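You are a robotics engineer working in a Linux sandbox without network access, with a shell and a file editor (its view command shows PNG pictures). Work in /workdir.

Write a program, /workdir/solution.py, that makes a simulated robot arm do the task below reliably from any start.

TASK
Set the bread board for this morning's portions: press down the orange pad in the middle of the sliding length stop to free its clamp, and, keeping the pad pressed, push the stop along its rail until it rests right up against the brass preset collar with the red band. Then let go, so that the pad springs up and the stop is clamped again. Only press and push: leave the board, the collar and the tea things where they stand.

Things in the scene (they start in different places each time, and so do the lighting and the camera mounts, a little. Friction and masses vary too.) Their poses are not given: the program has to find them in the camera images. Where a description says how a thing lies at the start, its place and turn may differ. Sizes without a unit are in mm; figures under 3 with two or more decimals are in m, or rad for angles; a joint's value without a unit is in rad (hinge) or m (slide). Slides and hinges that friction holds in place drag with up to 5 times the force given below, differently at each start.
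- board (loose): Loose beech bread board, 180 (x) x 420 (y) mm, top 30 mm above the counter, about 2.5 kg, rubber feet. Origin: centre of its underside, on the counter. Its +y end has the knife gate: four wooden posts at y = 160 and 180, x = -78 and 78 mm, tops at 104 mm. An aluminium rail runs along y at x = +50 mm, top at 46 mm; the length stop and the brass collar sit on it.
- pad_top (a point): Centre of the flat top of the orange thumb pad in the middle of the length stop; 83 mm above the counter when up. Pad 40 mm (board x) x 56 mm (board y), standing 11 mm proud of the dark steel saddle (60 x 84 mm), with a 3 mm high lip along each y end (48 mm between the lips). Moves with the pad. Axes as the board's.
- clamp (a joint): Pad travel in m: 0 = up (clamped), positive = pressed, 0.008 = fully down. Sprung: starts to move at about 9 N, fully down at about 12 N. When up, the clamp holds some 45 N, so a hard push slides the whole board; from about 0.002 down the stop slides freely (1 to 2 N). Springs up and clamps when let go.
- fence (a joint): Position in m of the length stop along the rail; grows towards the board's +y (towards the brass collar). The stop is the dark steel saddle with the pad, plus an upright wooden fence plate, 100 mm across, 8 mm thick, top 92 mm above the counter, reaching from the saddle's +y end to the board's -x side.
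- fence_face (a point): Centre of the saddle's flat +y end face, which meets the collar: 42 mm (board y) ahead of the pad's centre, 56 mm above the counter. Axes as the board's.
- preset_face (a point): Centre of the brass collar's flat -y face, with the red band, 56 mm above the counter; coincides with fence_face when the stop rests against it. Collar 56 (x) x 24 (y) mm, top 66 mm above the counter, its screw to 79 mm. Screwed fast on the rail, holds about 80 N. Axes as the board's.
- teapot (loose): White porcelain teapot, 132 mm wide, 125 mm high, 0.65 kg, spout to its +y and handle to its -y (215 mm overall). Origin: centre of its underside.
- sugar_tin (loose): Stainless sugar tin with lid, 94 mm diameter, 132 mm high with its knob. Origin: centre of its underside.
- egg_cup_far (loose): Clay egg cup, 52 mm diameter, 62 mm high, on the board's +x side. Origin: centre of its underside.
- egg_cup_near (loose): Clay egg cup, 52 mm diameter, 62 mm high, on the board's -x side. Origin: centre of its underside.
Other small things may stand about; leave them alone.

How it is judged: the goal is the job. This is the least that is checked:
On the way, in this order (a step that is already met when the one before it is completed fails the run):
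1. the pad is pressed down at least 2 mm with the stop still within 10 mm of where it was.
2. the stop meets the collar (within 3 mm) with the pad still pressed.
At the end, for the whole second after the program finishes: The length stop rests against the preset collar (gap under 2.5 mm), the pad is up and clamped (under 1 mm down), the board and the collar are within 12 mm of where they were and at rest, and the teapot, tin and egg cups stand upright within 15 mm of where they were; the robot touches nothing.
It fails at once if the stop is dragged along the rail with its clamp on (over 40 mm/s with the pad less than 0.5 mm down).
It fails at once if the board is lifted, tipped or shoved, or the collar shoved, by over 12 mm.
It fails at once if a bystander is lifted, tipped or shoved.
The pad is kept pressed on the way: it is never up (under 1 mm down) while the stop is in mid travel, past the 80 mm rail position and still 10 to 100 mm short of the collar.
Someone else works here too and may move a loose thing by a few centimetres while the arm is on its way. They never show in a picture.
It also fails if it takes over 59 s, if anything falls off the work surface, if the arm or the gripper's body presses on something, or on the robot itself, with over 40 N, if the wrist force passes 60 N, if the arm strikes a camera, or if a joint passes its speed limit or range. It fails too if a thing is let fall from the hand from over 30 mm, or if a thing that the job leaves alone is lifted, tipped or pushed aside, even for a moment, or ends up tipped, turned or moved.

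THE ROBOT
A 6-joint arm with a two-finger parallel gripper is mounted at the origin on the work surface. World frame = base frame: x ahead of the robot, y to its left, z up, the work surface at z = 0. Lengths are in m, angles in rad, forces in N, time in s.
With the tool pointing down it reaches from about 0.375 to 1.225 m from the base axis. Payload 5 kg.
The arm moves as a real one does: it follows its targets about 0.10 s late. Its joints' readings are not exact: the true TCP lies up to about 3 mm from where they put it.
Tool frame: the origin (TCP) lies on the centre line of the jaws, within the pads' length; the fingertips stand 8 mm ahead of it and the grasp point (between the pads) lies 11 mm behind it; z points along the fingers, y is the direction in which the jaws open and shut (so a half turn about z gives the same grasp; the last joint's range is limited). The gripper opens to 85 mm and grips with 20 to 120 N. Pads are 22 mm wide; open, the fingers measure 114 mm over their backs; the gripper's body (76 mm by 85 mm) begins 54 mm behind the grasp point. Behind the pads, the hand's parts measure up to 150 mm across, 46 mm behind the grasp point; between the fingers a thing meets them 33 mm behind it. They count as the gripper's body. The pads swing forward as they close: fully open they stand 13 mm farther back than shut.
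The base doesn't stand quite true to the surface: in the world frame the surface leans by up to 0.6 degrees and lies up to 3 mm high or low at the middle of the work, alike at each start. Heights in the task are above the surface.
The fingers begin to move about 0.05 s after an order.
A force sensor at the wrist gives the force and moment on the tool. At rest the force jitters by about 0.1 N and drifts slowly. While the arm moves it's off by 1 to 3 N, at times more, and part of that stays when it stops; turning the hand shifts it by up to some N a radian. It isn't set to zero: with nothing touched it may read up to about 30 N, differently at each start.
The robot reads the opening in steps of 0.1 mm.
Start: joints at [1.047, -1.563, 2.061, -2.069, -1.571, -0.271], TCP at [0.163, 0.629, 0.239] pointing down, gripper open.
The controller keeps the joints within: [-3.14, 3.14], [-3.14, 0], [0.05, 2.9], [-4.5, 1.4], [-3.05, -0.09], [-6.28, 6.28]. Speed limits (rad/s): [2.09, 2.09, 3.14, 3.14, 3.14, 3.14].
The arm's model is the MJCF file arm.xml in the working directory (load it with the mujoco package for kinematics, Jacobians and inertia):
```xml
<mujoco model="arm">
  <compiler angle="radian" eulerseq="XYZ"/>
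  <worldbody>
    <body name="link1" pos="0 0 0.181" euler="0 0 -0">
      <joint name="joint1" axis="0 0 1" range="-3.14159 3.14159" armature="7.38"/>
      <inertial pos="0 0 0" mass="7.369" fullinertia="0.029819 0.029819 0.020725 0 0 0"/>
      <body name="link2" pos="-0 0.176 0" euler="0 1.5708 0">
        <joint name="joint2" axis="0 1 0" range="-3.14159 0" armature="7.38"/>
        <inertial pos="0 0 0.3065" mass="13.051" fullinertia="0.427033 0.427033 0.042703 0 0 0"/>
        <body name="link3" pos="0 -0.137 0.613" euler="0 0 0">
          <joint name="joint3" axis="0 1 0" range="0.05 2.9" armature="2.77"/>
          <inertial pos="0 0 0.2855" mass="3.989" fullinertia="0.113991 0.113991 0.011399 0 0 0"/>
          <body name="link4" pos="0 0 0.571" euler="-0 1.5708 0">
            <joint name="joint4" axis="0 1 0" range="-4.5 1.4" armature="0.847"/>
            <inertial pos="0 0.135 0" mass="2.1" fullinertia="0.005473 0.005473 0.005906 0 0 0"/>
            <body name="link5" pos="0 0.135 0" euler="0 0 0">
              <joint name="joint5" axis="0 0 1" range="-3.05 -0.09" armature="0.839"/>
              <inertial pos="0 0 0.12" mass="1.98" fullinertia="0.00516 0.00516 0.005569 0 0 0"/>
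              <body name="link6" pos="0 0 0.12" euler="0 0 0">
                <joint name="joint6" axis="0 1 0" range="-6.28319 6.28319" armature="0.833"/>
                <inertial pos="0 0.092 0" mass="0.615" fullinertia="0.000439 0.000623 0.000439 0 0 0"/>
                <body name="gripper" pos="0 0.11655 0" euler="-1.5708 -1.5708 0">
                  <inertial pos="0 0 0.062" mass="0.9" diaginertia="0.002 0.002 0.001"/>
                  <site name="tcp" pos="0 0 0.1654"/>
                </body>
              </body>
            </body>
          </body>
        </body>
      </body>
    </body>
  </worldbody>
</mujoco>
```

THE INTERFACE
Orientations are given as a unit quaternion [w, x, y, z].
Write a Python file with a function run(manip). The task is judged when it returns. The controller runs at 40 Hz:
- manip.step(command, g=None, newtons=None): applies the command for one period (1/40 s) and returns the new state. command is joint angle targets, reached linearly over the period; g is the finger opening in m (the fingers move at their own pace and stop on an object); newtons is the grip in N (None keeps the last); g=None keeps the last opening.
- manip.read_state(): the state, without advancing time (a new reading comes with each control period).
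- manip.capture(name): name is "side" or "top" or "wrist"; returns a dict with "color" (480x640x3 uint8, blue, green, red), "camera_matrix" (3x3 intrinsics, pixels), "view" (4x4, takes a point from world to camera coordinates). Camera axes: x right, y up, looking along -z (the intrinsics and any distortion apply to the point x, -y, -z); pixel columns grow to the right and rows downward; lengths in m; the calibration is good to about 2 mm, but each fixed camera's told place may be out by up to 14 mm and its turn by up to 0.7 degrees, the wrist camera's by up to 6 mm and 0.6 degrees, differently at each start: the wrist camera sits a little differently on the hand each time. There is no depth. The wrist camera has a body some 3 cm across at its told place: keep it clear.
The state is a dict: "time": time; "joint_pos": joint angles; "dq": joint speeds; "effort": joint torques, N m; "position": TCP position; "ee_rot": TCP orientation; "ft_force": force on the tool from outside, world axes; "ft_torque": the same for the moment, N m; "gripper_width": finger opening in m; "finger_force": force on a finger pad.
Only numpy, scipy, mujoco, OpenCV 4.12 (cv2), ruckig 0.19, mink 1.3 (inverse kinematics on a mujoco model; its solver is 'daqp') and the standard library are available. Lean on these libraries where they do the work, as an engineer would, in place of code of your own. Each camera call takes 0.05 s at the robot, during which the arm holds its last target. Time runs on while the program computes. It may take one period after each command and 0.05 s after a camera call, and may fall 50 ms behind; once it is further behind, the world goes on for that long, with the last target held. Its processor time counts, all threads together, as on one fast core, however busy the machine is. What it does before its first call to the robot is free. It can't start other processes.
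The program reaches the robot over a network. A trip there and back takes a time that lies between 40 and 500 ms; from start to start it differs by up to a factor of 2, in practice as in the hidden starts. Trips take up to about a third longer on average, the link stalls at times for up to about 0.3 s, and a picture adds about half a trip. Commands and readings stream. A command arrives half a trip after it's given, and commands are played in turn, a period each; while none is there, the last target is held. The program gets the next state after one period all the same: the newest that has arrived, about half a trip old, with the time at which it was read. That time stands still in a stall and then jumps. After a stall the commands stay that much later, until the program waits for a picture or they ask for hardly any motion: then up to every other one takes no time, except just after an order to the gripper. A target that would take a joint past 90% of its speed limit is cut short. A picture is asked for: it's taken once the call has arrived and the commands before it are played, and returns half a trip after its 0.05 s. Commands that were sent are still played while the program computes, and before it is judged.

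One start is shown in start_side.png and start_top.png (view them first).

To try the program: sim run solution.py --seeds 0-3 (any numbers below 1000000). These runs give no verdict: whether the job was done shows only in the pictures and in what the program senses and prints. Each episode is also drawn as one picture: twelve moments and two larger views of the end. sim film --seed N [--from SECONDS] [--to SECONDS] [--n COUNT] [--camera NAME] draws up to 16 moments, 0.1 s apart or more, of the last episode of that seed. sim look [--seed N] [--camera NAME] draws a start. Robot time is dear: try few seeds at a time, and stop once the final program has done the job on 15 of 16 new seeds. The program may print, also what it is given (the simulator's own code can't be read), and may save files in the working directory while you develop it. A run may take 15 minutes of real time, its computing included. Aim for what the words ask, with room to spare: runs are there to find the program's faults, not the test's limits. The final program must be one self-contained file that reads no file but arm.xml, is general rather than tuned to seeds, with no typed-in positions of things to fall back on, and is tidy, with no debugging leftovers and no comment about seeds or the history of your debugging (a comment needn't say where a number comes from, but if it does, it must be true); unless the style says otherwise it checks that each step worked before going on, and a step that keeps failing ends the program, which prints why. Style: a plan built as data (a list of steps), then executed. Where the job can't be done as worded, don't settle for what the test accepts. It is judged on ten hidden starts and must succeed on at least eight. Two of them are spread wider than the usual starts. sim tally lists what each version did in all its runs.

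View /workdir/start_side.png

View /workdir/start_top.png

```bash
cd /workdir; ls -la; sim --help; nproc; python -V
```

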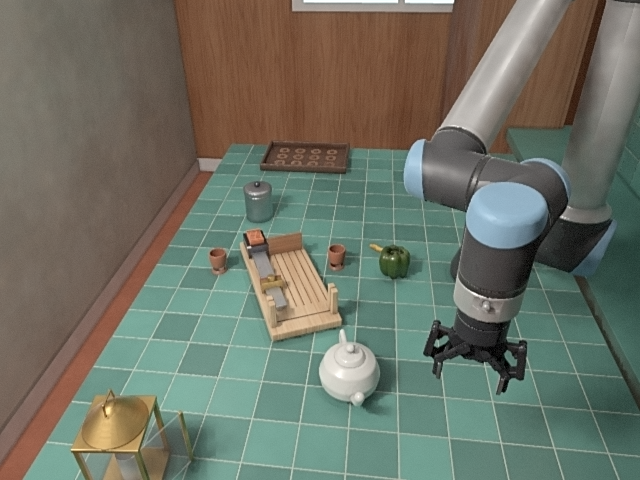

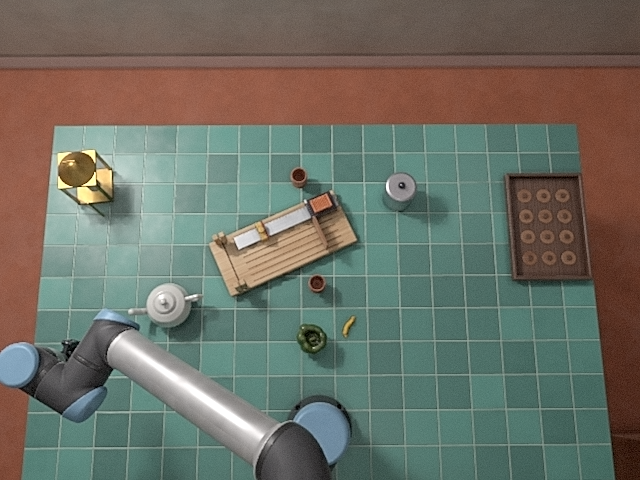

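```text
total 896
drwxr-xr-x  3 agent agent   4096 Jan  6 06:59 .
drwxr-xr-x 23 root  root    4096 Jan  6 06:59 ..
-rw-r--r--  1 agent agent   1916 Jan  1  1970 arm.xml
drwxr-xr-x  2 agent agent   4096 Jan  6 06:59 pics
-rw-r--r--  1 agent agent 429581 Jan  1  1970 start_side.png
-rw-r--r--  1 agent agent 467693 Jan  1  1970 start_top.png
usage: sim [-h] {run,look,film,tally} ...

positional arguments:
  {run,look,film,tally}

options:
  -h, --help            show this help message and exit
4
Python 3.13.15
```

```bash
cd /workdir; sim run --help; sim look --help; sim film --help; for s in 1 2 3 4 5 6; do sim look --seed $s --camera top; done; sim look --seed 1 --camera wrist; ls pics
```

```text
usage: sim run [-h] [--seeds SEEDS] [--film] program

positional arguments:
  program

options:
  -h, --help     show this help message and exit
  --seeds SEEDS
  --film
usage: sim look [-h] [--seed SEED] [--camera CAMERA]

options:
  -h, --help       show this help message and exit
  --seed SEED
  --camera CAMERA
usage: sim film [-h] [--seed SEED] [--from START] [--to STOP] [--n N]
                [--camera CAMERA]

options:
  -h, --help       show this help message and exit
  --seed SEED
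  --from START
  --to STOP
  --n N
  --camera CAMERA
picture: /workdir/pics/look_1.png
picture: /workdir/pics/look_2.png
picture: /workdir/pics/look_3.png
picture: /workdir/pics/look_4.png
picture: /workdir/pics/look_5.png
picture: /workdir/pics/look_6.png
picture: /workdir/pics/look_7.png
look_1.png
look_2.png
look_3.png
look_4.png
look_5.png
look_6.png
look_7.png
```

```bash
cd /workdir; python -c "
import cv2,numpy as np
I=[cv2.imread(f'pics/look_{i}.png') for i in range(1,8)]
print([i.shape for i in I])
cv2.imwrite('m.png',np.vstack([np.hstack(I[0:3]),np.hstack(I[3:6])]))"
```

View /workdir/m.png

View /workdir/pics/look_7.png

```text
[(480, 640, 3), (480, 640, 3), (480, 640, 3), (480, 640, 3), (480, 640, 3), (480, 640, 3), (480, 640, 3)]
```

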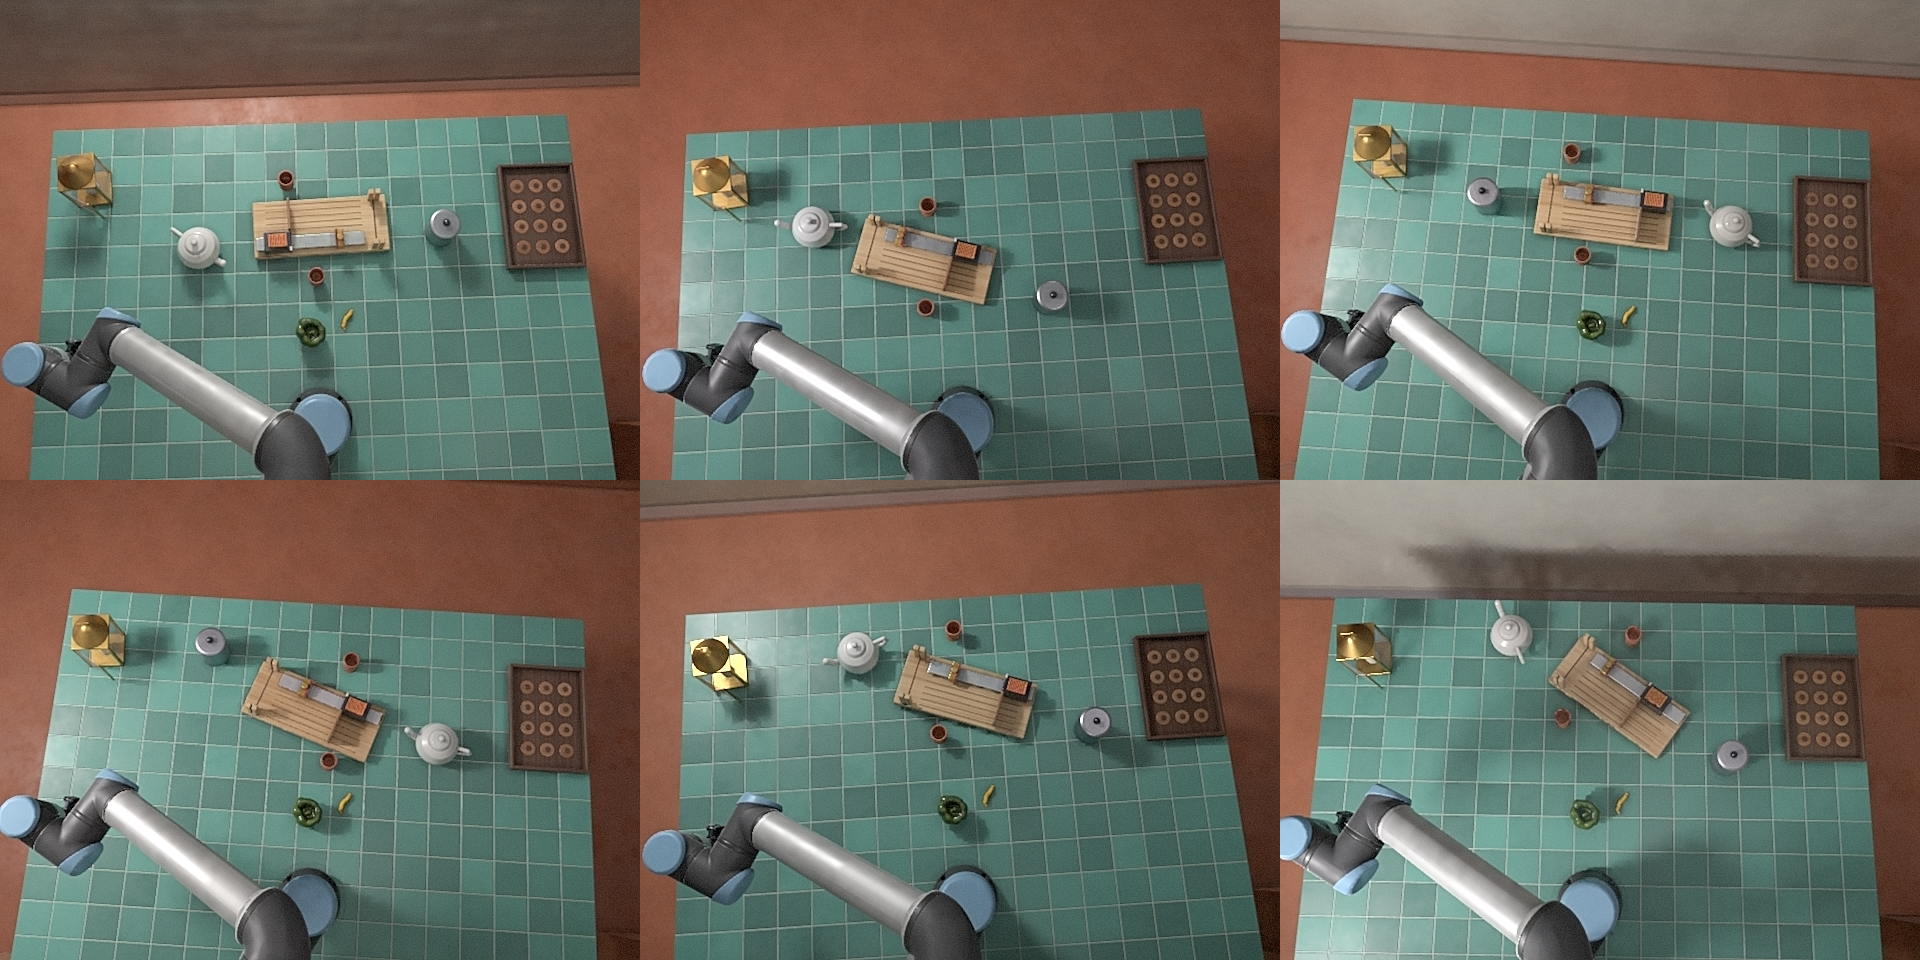

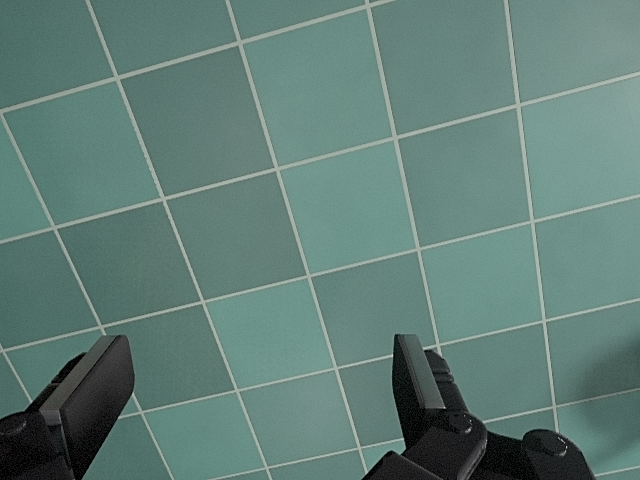

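```bash
cd /workdir; mkdir -p data; cat > probe.py <<'E'
import numpy as np, pickle, time
from scipy.spatial.transform import Rotation as R
def run(m):
    np.set_printoptions(precision=4,suppress=True)
    s=m.read_state(); print(s)
    d={}
    for n in ['top','side','wrist']:
        c=m.capture(n); d[n]=c; print(n,list(c),c['camera_matrix'],np.linalg.inv(c['view']),m.read_state()['time'])
    T=np.eye(4);T[:3,:3]=R.from_quat(s['ee_rot'],scalar_first=True).as_matrix();T[:3,3]=s['position']
    print(T, np.linalg.inv(T)@np.linalg.inv(d['wrist']['view']))
    pickle.dump(d,open('data/p%d.pkl'%(time.time()*1000%1e8),'wb'))
E
sim run probe.py --seeds 1; python -c "
import cv2,numpy as np
I=[cv2.imread(f'pics/look_{i}.png') for i in range(1,7)]
cv2.imwrite('m.png',np.vstack([np.hstack([cv2.resize(i[130:310,200:400],None,fx=3,fy=3,interpolation=cv2.INTER_CUBIC) for i in I[k:k+3]]) for k in (0,3)]))"
```

View /workdir/m.png

```text
seed 1: ran (1.97 s)
  peaks (forces smoothed over 0.04 s; joint_speed as a share of its limit): {'wrist_N': 0.03, 'joint_speed': 0.0}
  printed:
    {'time': 0.0, 'joint_pos': array([ 1.047 , -1.5633,  2.0612, -2.0688, -1.5708, -0.271 ]), 'dq': array([-0.0002,  0.0002, -0.0006, -0.0004,  0.0017,  0.0007]), 'effort': array([ -0.1023, -41.7995, -41.5501,  -4.189 ,   0.0597,   0.0629]), 'position': array([0.1626, 0.6294, 0.2393]), 'ee_rot': array([-0.    ,  0.7906,  0.6123,  0.    ]), 'ft_force': array([ 1.2016, -7.7796, -3.5134]), 'ft_torque': array([-0.0827,  0.029 , -0.0818]), 'finger_force': 0.0, 'gripper_width': 0.085344}
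    top ['color', 'camera_matrix', 'view'] [[612.9439   0.     313.9415]
     [  0.     612.9439 247.8828]
     [  0.       0.       1.    ]] [[-0.0317  0.9745 -0.222   0.0818]
     [-0.9994 -0.0332 -0.0029  0.0202]
     [-0.0102  0.2217  0.9751  1.8742]
     [ 0.      0.      0.      1.    ]] 0.1583
    side ['color', 'camera_matrix', 'view'] [[510.0511   0.     309.4989]
     [  0.     510.0511 246.7475]
     [  0.       0.       1.    ]] [[-0.9927  0.0565 -0.1066  0.3394]
     [-0.12   -0.5531  0.8244  1.2221]
     [-0.0124  0.8312  0.5559  0.8942]
     [ 0.      0.      0.      1.    ]] 0.3917
    wrist ['color', 'camera_matrix', 'view'] [[456.6665   0.     320.6012]
     [  0.     456.6665 234.8185]
     [  0.       0.       1.    ]] [[ 0.9684  0.2358  0.081   0.199 ]
     [-0.2494  0.9151  0.317   0.7075]
     [ 0.0007 -0.3272  0.945   0.3731]
     [ 0.      0.      0.      1.    ]] 0.625
    [[ 0.2501  0.9682  0.      0.1626]
     [ 0.9682 -0.2501  0.0001  0.6294]
     [ 0.0001  0.     -1.      0.2393]
     [ 0.      0.      0.      1.    ]] [[ 0.0008  0.9449  0.3273  0.0848]
     [ 1.     -0.0005 -0.0009  0.0157]
     [-0.0007  0.3273 -0.9449 -0.1337]
     [ 0.      0.      0.      1.    ]]
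1 run
```

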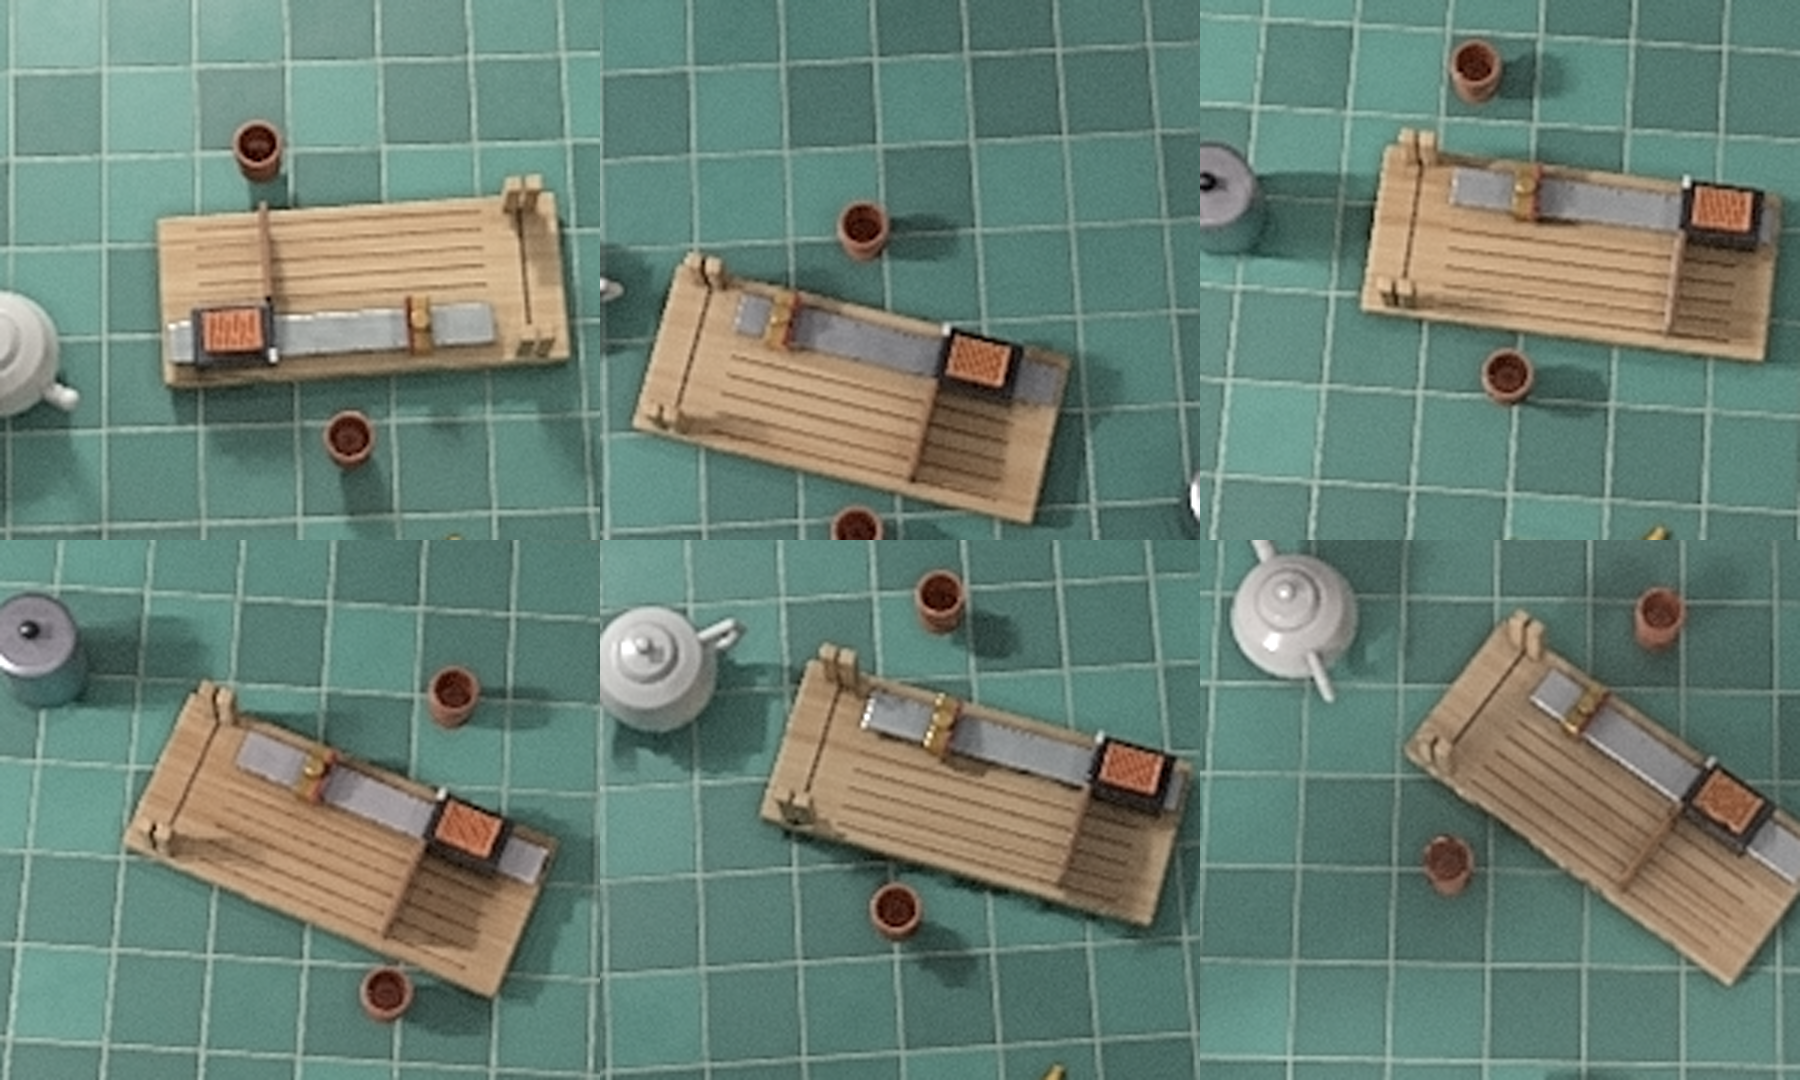

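```bash
cd /workdir; python -c "
import cv2,numpy as np
I=[cv2.imread(f'pics/look_{i}.png') for i in range(1,7)]
P={'pad':[(277,240),(326,250),(374,200),(356,226),(378,207),(376,218)],'wood':[(330,207),(240,268),(300,232),(300,240),(320,230),(320,225)],'rail':[(312,241),(290,243),(336,196),(326,214),(340,201),(348,202)],'col':[(340,233),(261,234),(308,189),(305,203),(313,186),(329,184)],'red':[(336,240),(264,240),(311,194),(308,211),(317,193),(330,190)]}
for k,v in P.items():
  print(k,[tuple(int(x) for x in cv2.cvtColor(cv2.blur(i,(3,3)),cv2.COLOR_BGR2HSV)[p[1],p[0]]) for i,p in zip(I,v)])
"
cat > base.py <<'E'
import cv2, mink, mujoco, numpy as np
from ruckig import InputParameter, Ruckig, Trajectory
from scipy.spatial.transform import Rotation
DT=1/40
def project(shot,pts):
    cam=(pts@shot['view'][:3,:3].T+shot['view'][:3,3])*[1,-1,-1]
    uv=cam@shot['camera_matrix'].T
    return uv[...,:2]/uv[...,2:]
def backproject(shot,uv,z):
    T=np.linalg.inv(shot['view'])
    r=T[:3,:3]@(np.linalg.solve(shot['camera_matrix'],[uv[0],uv[1],1])*[1,-1,-1])
    return T[:3,3]+r*(z-T[2,3])/r[2]
def coarse(shot):
    hsv=cv2.cvtColor(cv2.blur(shot['color'],(3,3)),cv2.COLOR_BGR2HSV).astype(int)
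    h,s,v=hsv.transpose(2,0,1)
    orange=(h>=4)&(h<=14)&(s>135)&(v>90)
    wood=(h>=9)&(h<=22)&(s>60)&(s<150)&(v>60)
    grey=(s<60)
    n,lab,st,cen=cv2.connectedComponentsWithStats(orange.astype(np.uint8))
    def grid(xs,ys,z): return np.array([(x,y,z) for x in xs for y in ys])
    W=grid(np.linspace(-.13,-.04,5),np.linspace(-.02,.2,12),.03)
    Ra=grid(np.linspace(-.015,.015,4),np.linspace(.055,.18,12),.046)
    D=np.vstack([grid([-.026,.026],np.linspace(-.036,.036,7),.072),grid(np.linspace(-.02,.02,4),[-.036,.036],.072)])
    best=[]
    for i in range(1,n):
        if not 60<st[i,4]<600: continue
        p=backproject(shot,cen[i],.083)
        for yaw in np.radians(np.arange(0,360,2)):
            R=Rotation.from_euler('z',yaw).as_matrix()
            def f(m,P):
                uv=project(shot,P@R.T+[p[0],p[1],0]).round().astype(int).clip(0,[639,479]); return m[uv[:,1],uv[:,0]].mean()
            best.append((f(wood,W)+f(grey,Ra)+f(v<90,D),p[0],p[1],yaw))
    return max(best)
class Arm:
    def __init__(s,m):
        s.model=mujoco.MjModel.from_xml_path('arm.xml'); s.cfg=mink.Configuration(s.model)
        s.task=mink.FrameTask('tcp','site',1.,1.)
        s.m=m; s.state=m.read_state(); s.q=np.array(s.state['joint_pos']); s.cfg.update(s.q)
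        T=s.cfg.get_transform_frame_to_world('tcp','site'); R=T.rotation().as_matrix()
        s.pose=np.r_[T.translation(),np.arctan2(R[1,0],R[0,0])]; s.log=[]
    def send(s,pose,g=None):
        R=mink.SO3.from_z_radians(pose[3])@mink.SO3.from_x_radians(np.pi)
        s.task.set_target(mink.SE3.from_rotation_and_translation(R,pose[:3]))
        for _ in range(2): s.cfg.integrate_inplace(mink.solve_ik(s.cfg,[s.task],1.,'daqp',1e-9),1.)
        s.pose=np.array(pose); s.state=s.m.step(s.cfg.q,g); s.log.append((s.pose,s.state))
    def move(s,goal,v=.4,g=None):
        i=InputParameter(4); i.current_position=s.pose; i.target_position=goal
        i.max_velocity=[v,v,v,2.]; i.max_acceleration=[1,1,1,5]; i.max_jerk=[5,5,5,25]
        t=Trajectory(4); Ruckig(4).calculate(i,t)
        for k in range(1,int(t.duration/DT)+2): s.send(np.array(t.at_time(min(k*DT,t.duration))[0]),g)
    def hold(s,T):
        for _ in range(int(T/DT)): s.send(s.pose)
E
cat > probe.py <<'E'
import pickle,time
def run(m):
    a=Arm(m); d={}
    d['top']=m.capture('top'); sc,x,y,yaw=coarse(d['top']); print(sc,x,y,yaw); d['coarse']=(x,y,yaw)
    psi=(yaw+np.pi-1.0+np.pi)%(2*np.pi)-np.pi+1.0
    u=np.array([-np.sin(yaw),np.cos(yaw)])
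    def look(n,p,g=None):
        a.move(np.array(p),g=g); a.hold(.3); d[n]=m.capture('wrist'); d[n]['pose']=p; print(n,a.state['time'])
    a.move(a.pose+[0,0,.03,0],g=0.)
    look('a',[x,y,.22,psi])
    look('b',[x,y,.22,psi-np.pi/2])
    look('c',[x,y,.22,psi-np.pi])
    look('d',[*([x,y]+.15*u),.203,psi-np.pi])
    look('e',[x,y,.125,psi-np.pi])
    look('f',[*([x,y]+.12*u),.125,psi-np.pi])
    d['log']=a.log
    pickle.dump(d,open('data/q%d.pkl'%(time.time()*1000%1e8),'wb'))
E
cat base.py probe.py > p.py; sim run p.py --seeds 1-2; ls data
python -c "
import cv2,numpy as np,pickle,glob
D=[pickle.load(open(f,'rb')) for f in sorted(glob.glob('data/q*'))]
cv2.imwrite('m.png',np.vstack([np.hstack([d[k]['color'] for k in ks]) for d in D for ks in ('abc','def')]))"
```

View /workdir/m.png

```text
pad [(10, 140, 197), (11, 157, 156), (10, 149, 170), (9, 151, 172), (9, 151, 159), (11, 143, 141)]
wood [(16, 90, 192), (15, 97, 150), (16, 92, 170), (15, 91, 191), (16, 86, 163), (14, 91, 134)]
rail [(60, 6, 172), (120, 6, 133), (0, 0, 146), (170, 10, 158), (98, 7, 146), (150, 2, 136)]
col [(17, 118, 182), (16, 116, 162), (18, 126, 144), (18, 127, 141), (19, 127, 129), (18, 103, 136)]
red [(10, 96, 117), (5, 86, 89), (12, 129, 103), (4, 71, 112), (11, 114, 78), (8, 74, 93)]
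seed 1: ran (12.85 s, 0.21 s of it while the program computed)
  peaks (forces smoothed over 0.04 s; joint_speed as a share of its limit): {'wrist_N': 2.0, 'joint_speed': 0.63}
  printed:
    2.371212121212121 0.5184922271843486 0.13594593942315802 3.1764992386296798
    a 3.0667
    b 4.9833
    c 6.8833
    d 8.3667
    e 9.875
    f 11.275
seed 2: ran (13.88 s, 0.56 s of it while the program computed)
  peaks (forces smoothed over 0.04 s; joint_speed as a share of its limit): {'wrist_N': 1.81, 'joint_speed': 0.63}
  printed:
    2.9545454545454546 0.5074884792403388 -0.035886946844033325 6.003932626860494
    a 3.95
    b 5.8583
    c 7.7917
    d 9.3083
    e 10.8083
    f 12.275
seed 1 drawn, picture: /workdir/pics/film_3_1.png
seed 2 drawn, picture: /workdir/pics/film_3_2.png
2 run
p18818522.pkl
q18937050.pkl
q18939106.pkl
```

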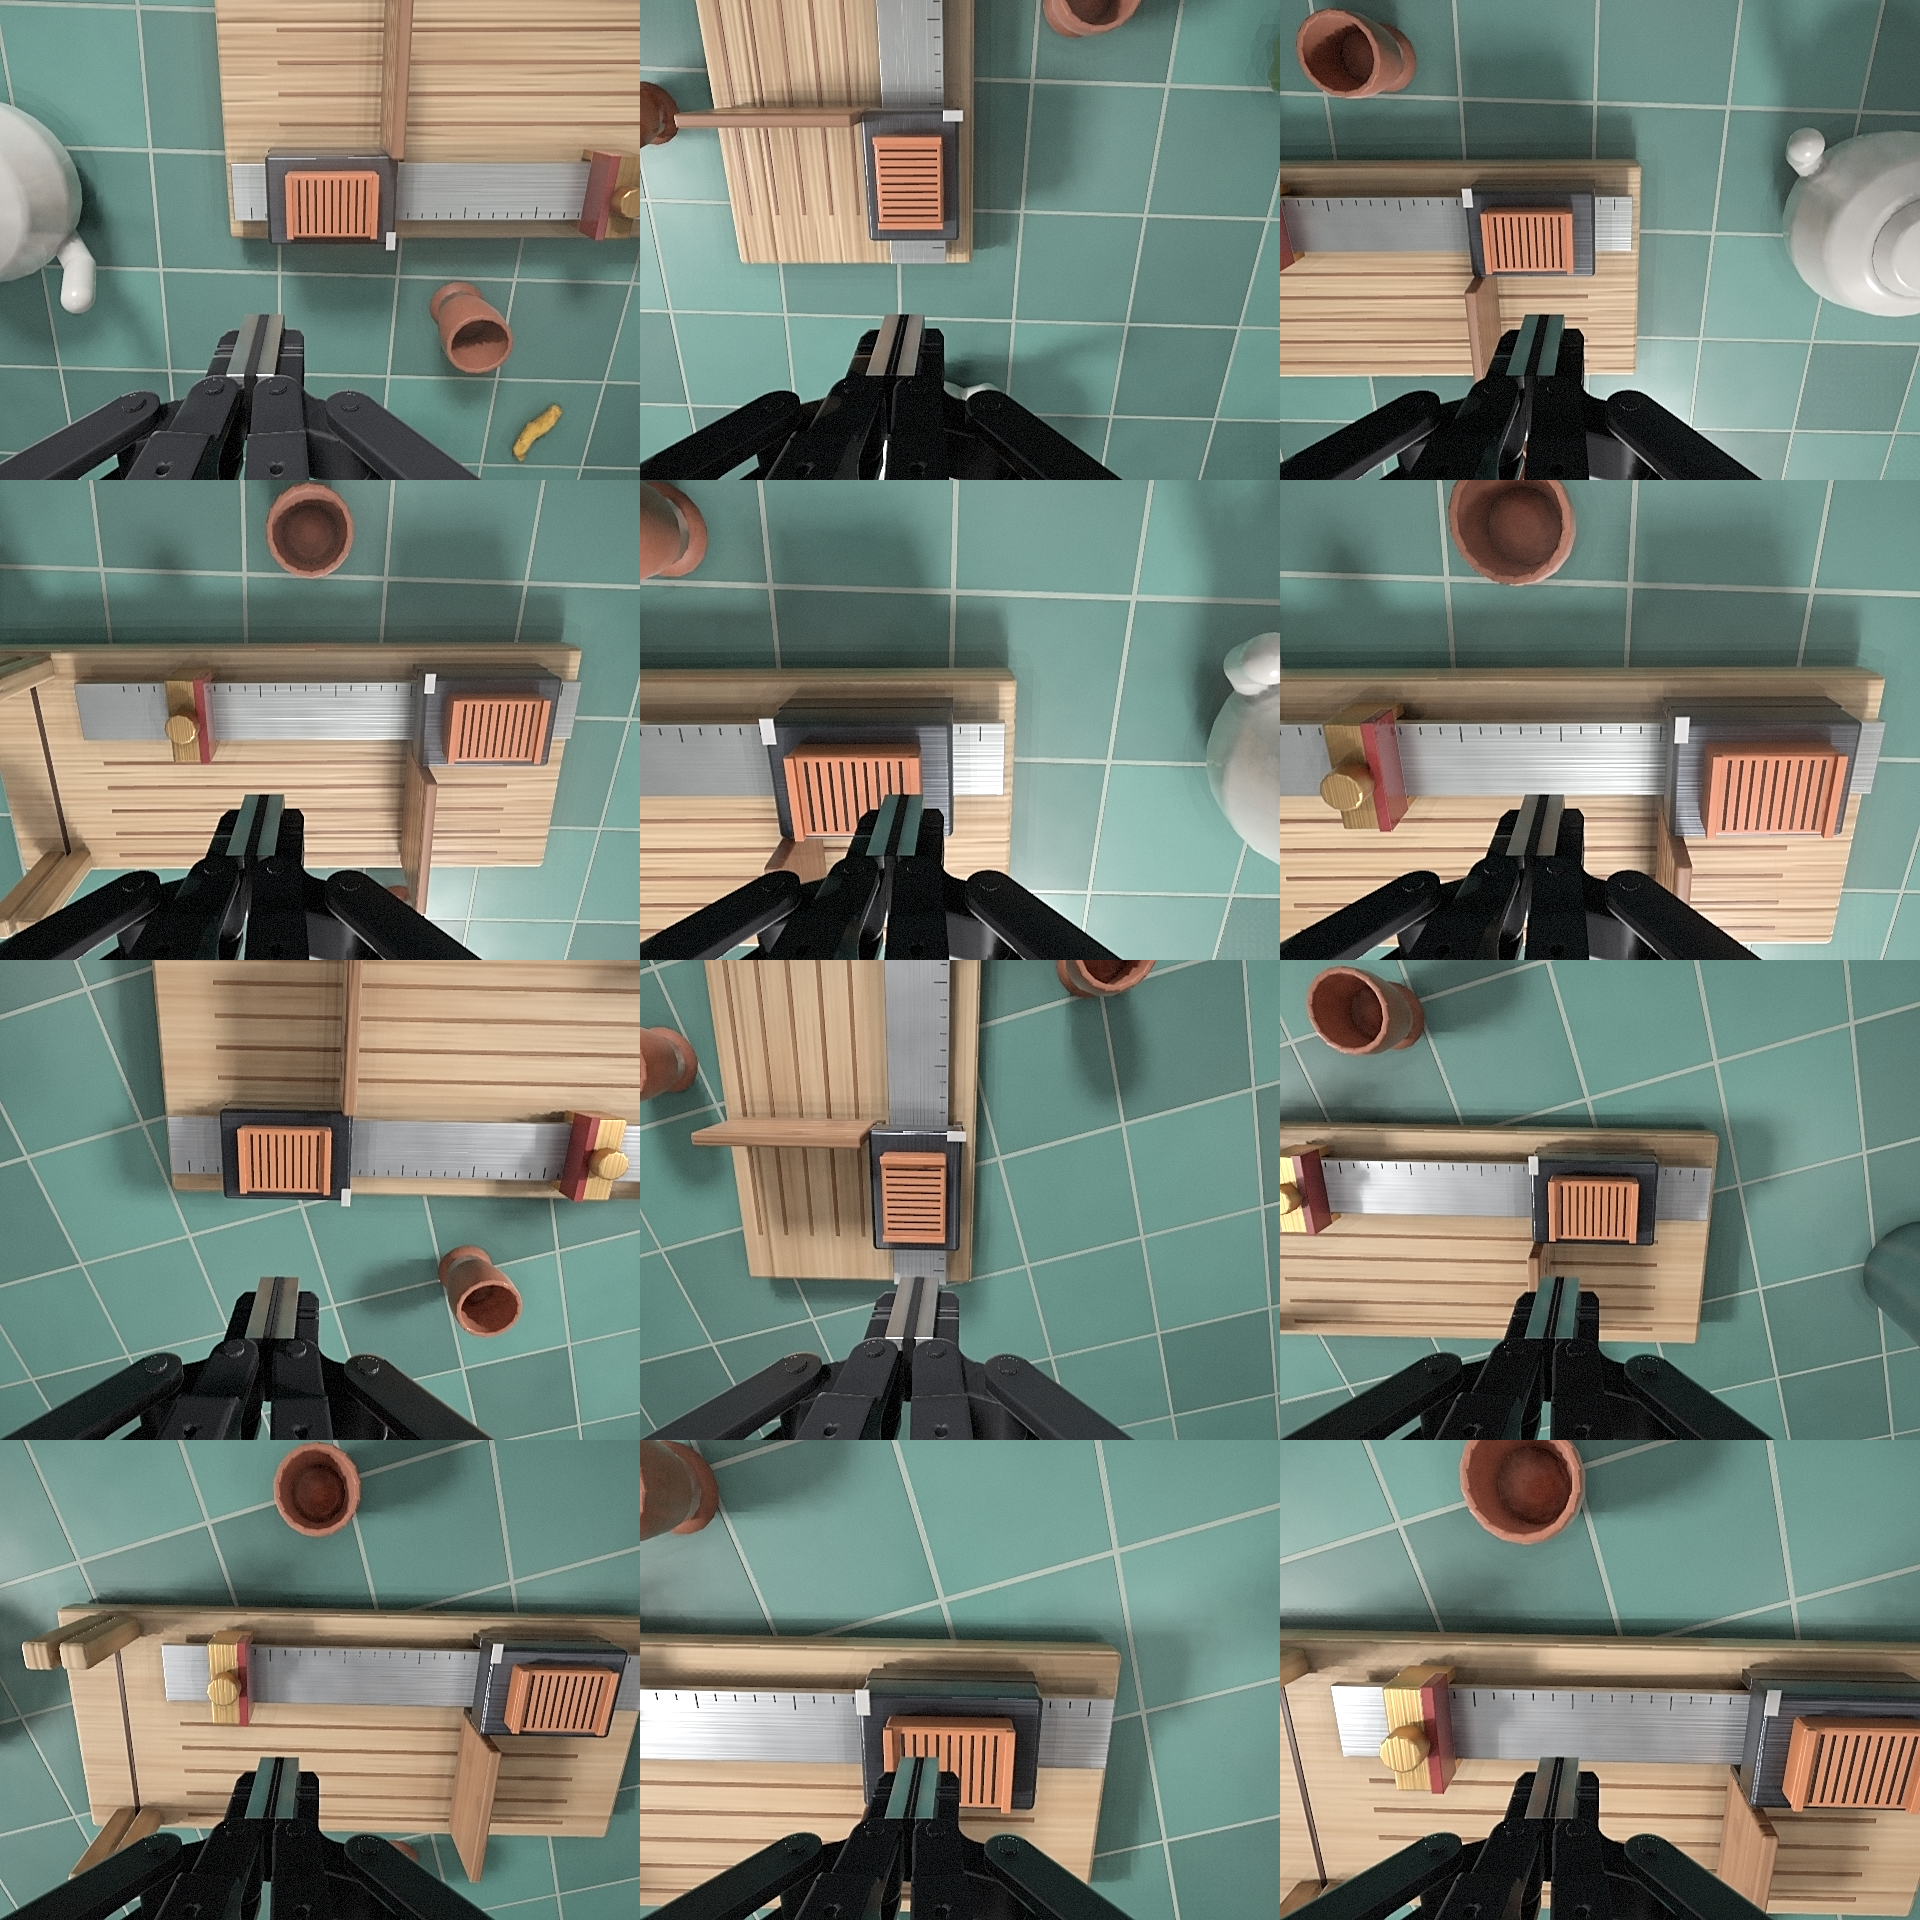

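```bash
cd /workdir; cat > t.py <<'E'
import cv2,numpy as np,pickle,glob
D=[pickle.load(open(f,'rb')) for f in sorted(glob.glob('data/q*'))]
rows=[]
for d in D:
  for k in 'cd':
    im=d[k]['color']; hsv=cv2.cvtColor(cv2.GaussianBlur(im,(0,0),.8).astype(np.float32)/255,cv2.COLOR_BGR2HSV)
    h=(hsv[...,0]+180)%360-180
    sl=np.s_[150:320,130:600] if k=='d' else np.s_[150:320,0:470]
    H=cv2.applyColorMap(((h+20)/70*255).clip(0,255).astype(np.uint8),cv2.COLORMAP_JET)
    S=cv2.applyColorMap((hsv[...,1]*255).astype(np.uint8),cv2.COLORMAP_JET)
    rows.append(np.hstack([im[sl],H[sl],S[sl]]))
cv2.imwrite('m.png',cv2.resize(np.vstack(rows),None,fx=1.4,fy=1.4,interpolation=cv2.INTER_NEAREST))
for d in D:
  L=d['log']; print(np.round(np.diff([s['time'] for p,s in L])[:60],3))
  for p,s in L[::25]: print(round(s['time'],2),np.round((s['position']-p[:3])*1e3,1),np.round(s['ft_force'],1),round(s['gripper_width'],4))
E
python t.py
```

View /workdir/m.png

```text
[0.    0.025 0.042 0.025 0.033 0.017 0.017 0.042 0.025 0.025 0.017 0.033
 0.025 0.025 0.025 0.017 0.025 0.025 0.017 0.025 0.042 0.025 0.017 0.025
 0.025 0.025 0.033 0.025 0.025 0.025 0.008 0.025 0.017 0.05  0.025 0.025
 0.025 0.017 0.033 0.025 0.025 0.025 0.025 0.    0.05  0.025 0.025 0.017
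 0.033 0.025 0.025 0.025 0.025 0.025 0.017 0.033 0.025 0.017 0.025 0.025]
0.39 [-0.   0.  -0.1] [ 1.2 -7.8 -3.6] 0.0853
1.01 [ 0.   0.2 -2.8] [ 1.  -7.9 -2.4] 0.0162
1.64 [-56.   84.1   6.5] [-0.8 -4.4 -4.3] 0.0
2.27 [-57.2  89.3   6.7] [ 1.6 -7.7 -2.5] 0.0
2.88 [-3.1  3.2  1.9] [ 0.5 -8.4 -3.5] 0.0
3.73 [-0. -0. -0.] [-0.1 -7.3 -3.9] 0.0
4.37 [ 0. -0.  0.] [ 0.1 -6.9 -2. ] 0.0
4.98 [ 0. -0.  0.] [-0.5 -6.2 -3.2] 0.0
5.83 [ 0. -0.  0.] [-0.6 -5.5 -3.7] 0.0
6.45 [-0. -0. -0.] [ 1.5 -5.6 -4. ] 0.0
7.29 [-0.9  6.6  2.6] [ 1.2 -5.7 -3.3] 0.0
7.91 [-1.  42.1  4.4] [ 0.8 -6.5 -2.7] 0.0
8.78 [ 0.8 -4.5  4.4] [ 1.1 -5.8 -3.5] 0.0
9.38 [  1.6 -50.6  25.9] [ 0.5 -6.4 -3.7] 0.0
10.22 [-0.6  2.8  0. ] [ 1.  -5.8 -3.4] 0.0
10.86 [-0.9 32.8  0. ] [ 0.6 -5.7 -2.9] 0.0
[0.033 0.008 0.025 0.042 0.017 0.025 0.033 0.025 0.025 0.025 0.025 0.025
 0.025 0.025 0.025 0.025 0.025 0.033 0.008 0.025 0.033 0.025 0.008 0.025
 0.033 0.025 0.033 0.025 0.025 0.025 0.017 0.033 0.025 0.025 0.025 0.025
 0.025 0.025 0.025 0.033 0.017 0.017 0.017 0.017 0.025 0.05  0.025 0.025
 0.025 0.025 0.025 0.033 0.025 0.008 0.025 0.025 0.025 0.017 0.042 0.025]
0.82 [0. 0. 0.] [ -0.3  -2.9 -11.6] 0.0853
1.44 [-0.1  0.2 -3.7] [ -0.2  -3.  -11.5] 0.0176
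2.08 [-40.5  85.5   5.3] [  0.5  -1.9 -12.8] 0.0
2.71 [-40.3  89.2   5.4] [ -0.5  -1.5 -12.6] 0.0
3.33 [-43.4  81.6   5.7] [  0.1  -3.8 -11.8] 0.0
3.95 [-0.1  0.  -0. ] [ -0.4  -2.4 -11.5] 0.0
4.73 [ 0. -0.  0.] [  0.3  -2.7 -10.9] 0.0
5.44 [ 0. -0.  0.] [ -0.8  -2.6 -11.4] 0.0
6.32 [-0. -0.  0.] [ -0.5  -3.1 -11.6] 0.0
6.92 [ 0. -0.  0.] [ -0.1  -3.4 -10.5] 0.0
7.57 [-0. -0.  0.] [ -0.9  -3.3 -11.4] 0.0
8.43 [-11.9 -40.7   4.5] [ -0.6  -5.1 -11.7] 0.0
9.06 [-5.2 -7.9  2.8] [ -0.7  -2.4 -11.2] 0.0
9.92 [13.6 38.  24.7] [ -0.7  -3.1 -11.2] 0.0
10.53 [ 9.8 19.5 15.2] [ -0.7  -4.  -12.6] 0.0
11.42 [ -9.4 -29.3   0. ] [ -0.9  -4.2 -11.4] 0.0
12.04 [-3.7 -5.4  0. ] [ -0.6  -2.  -11.8] 0.0
```

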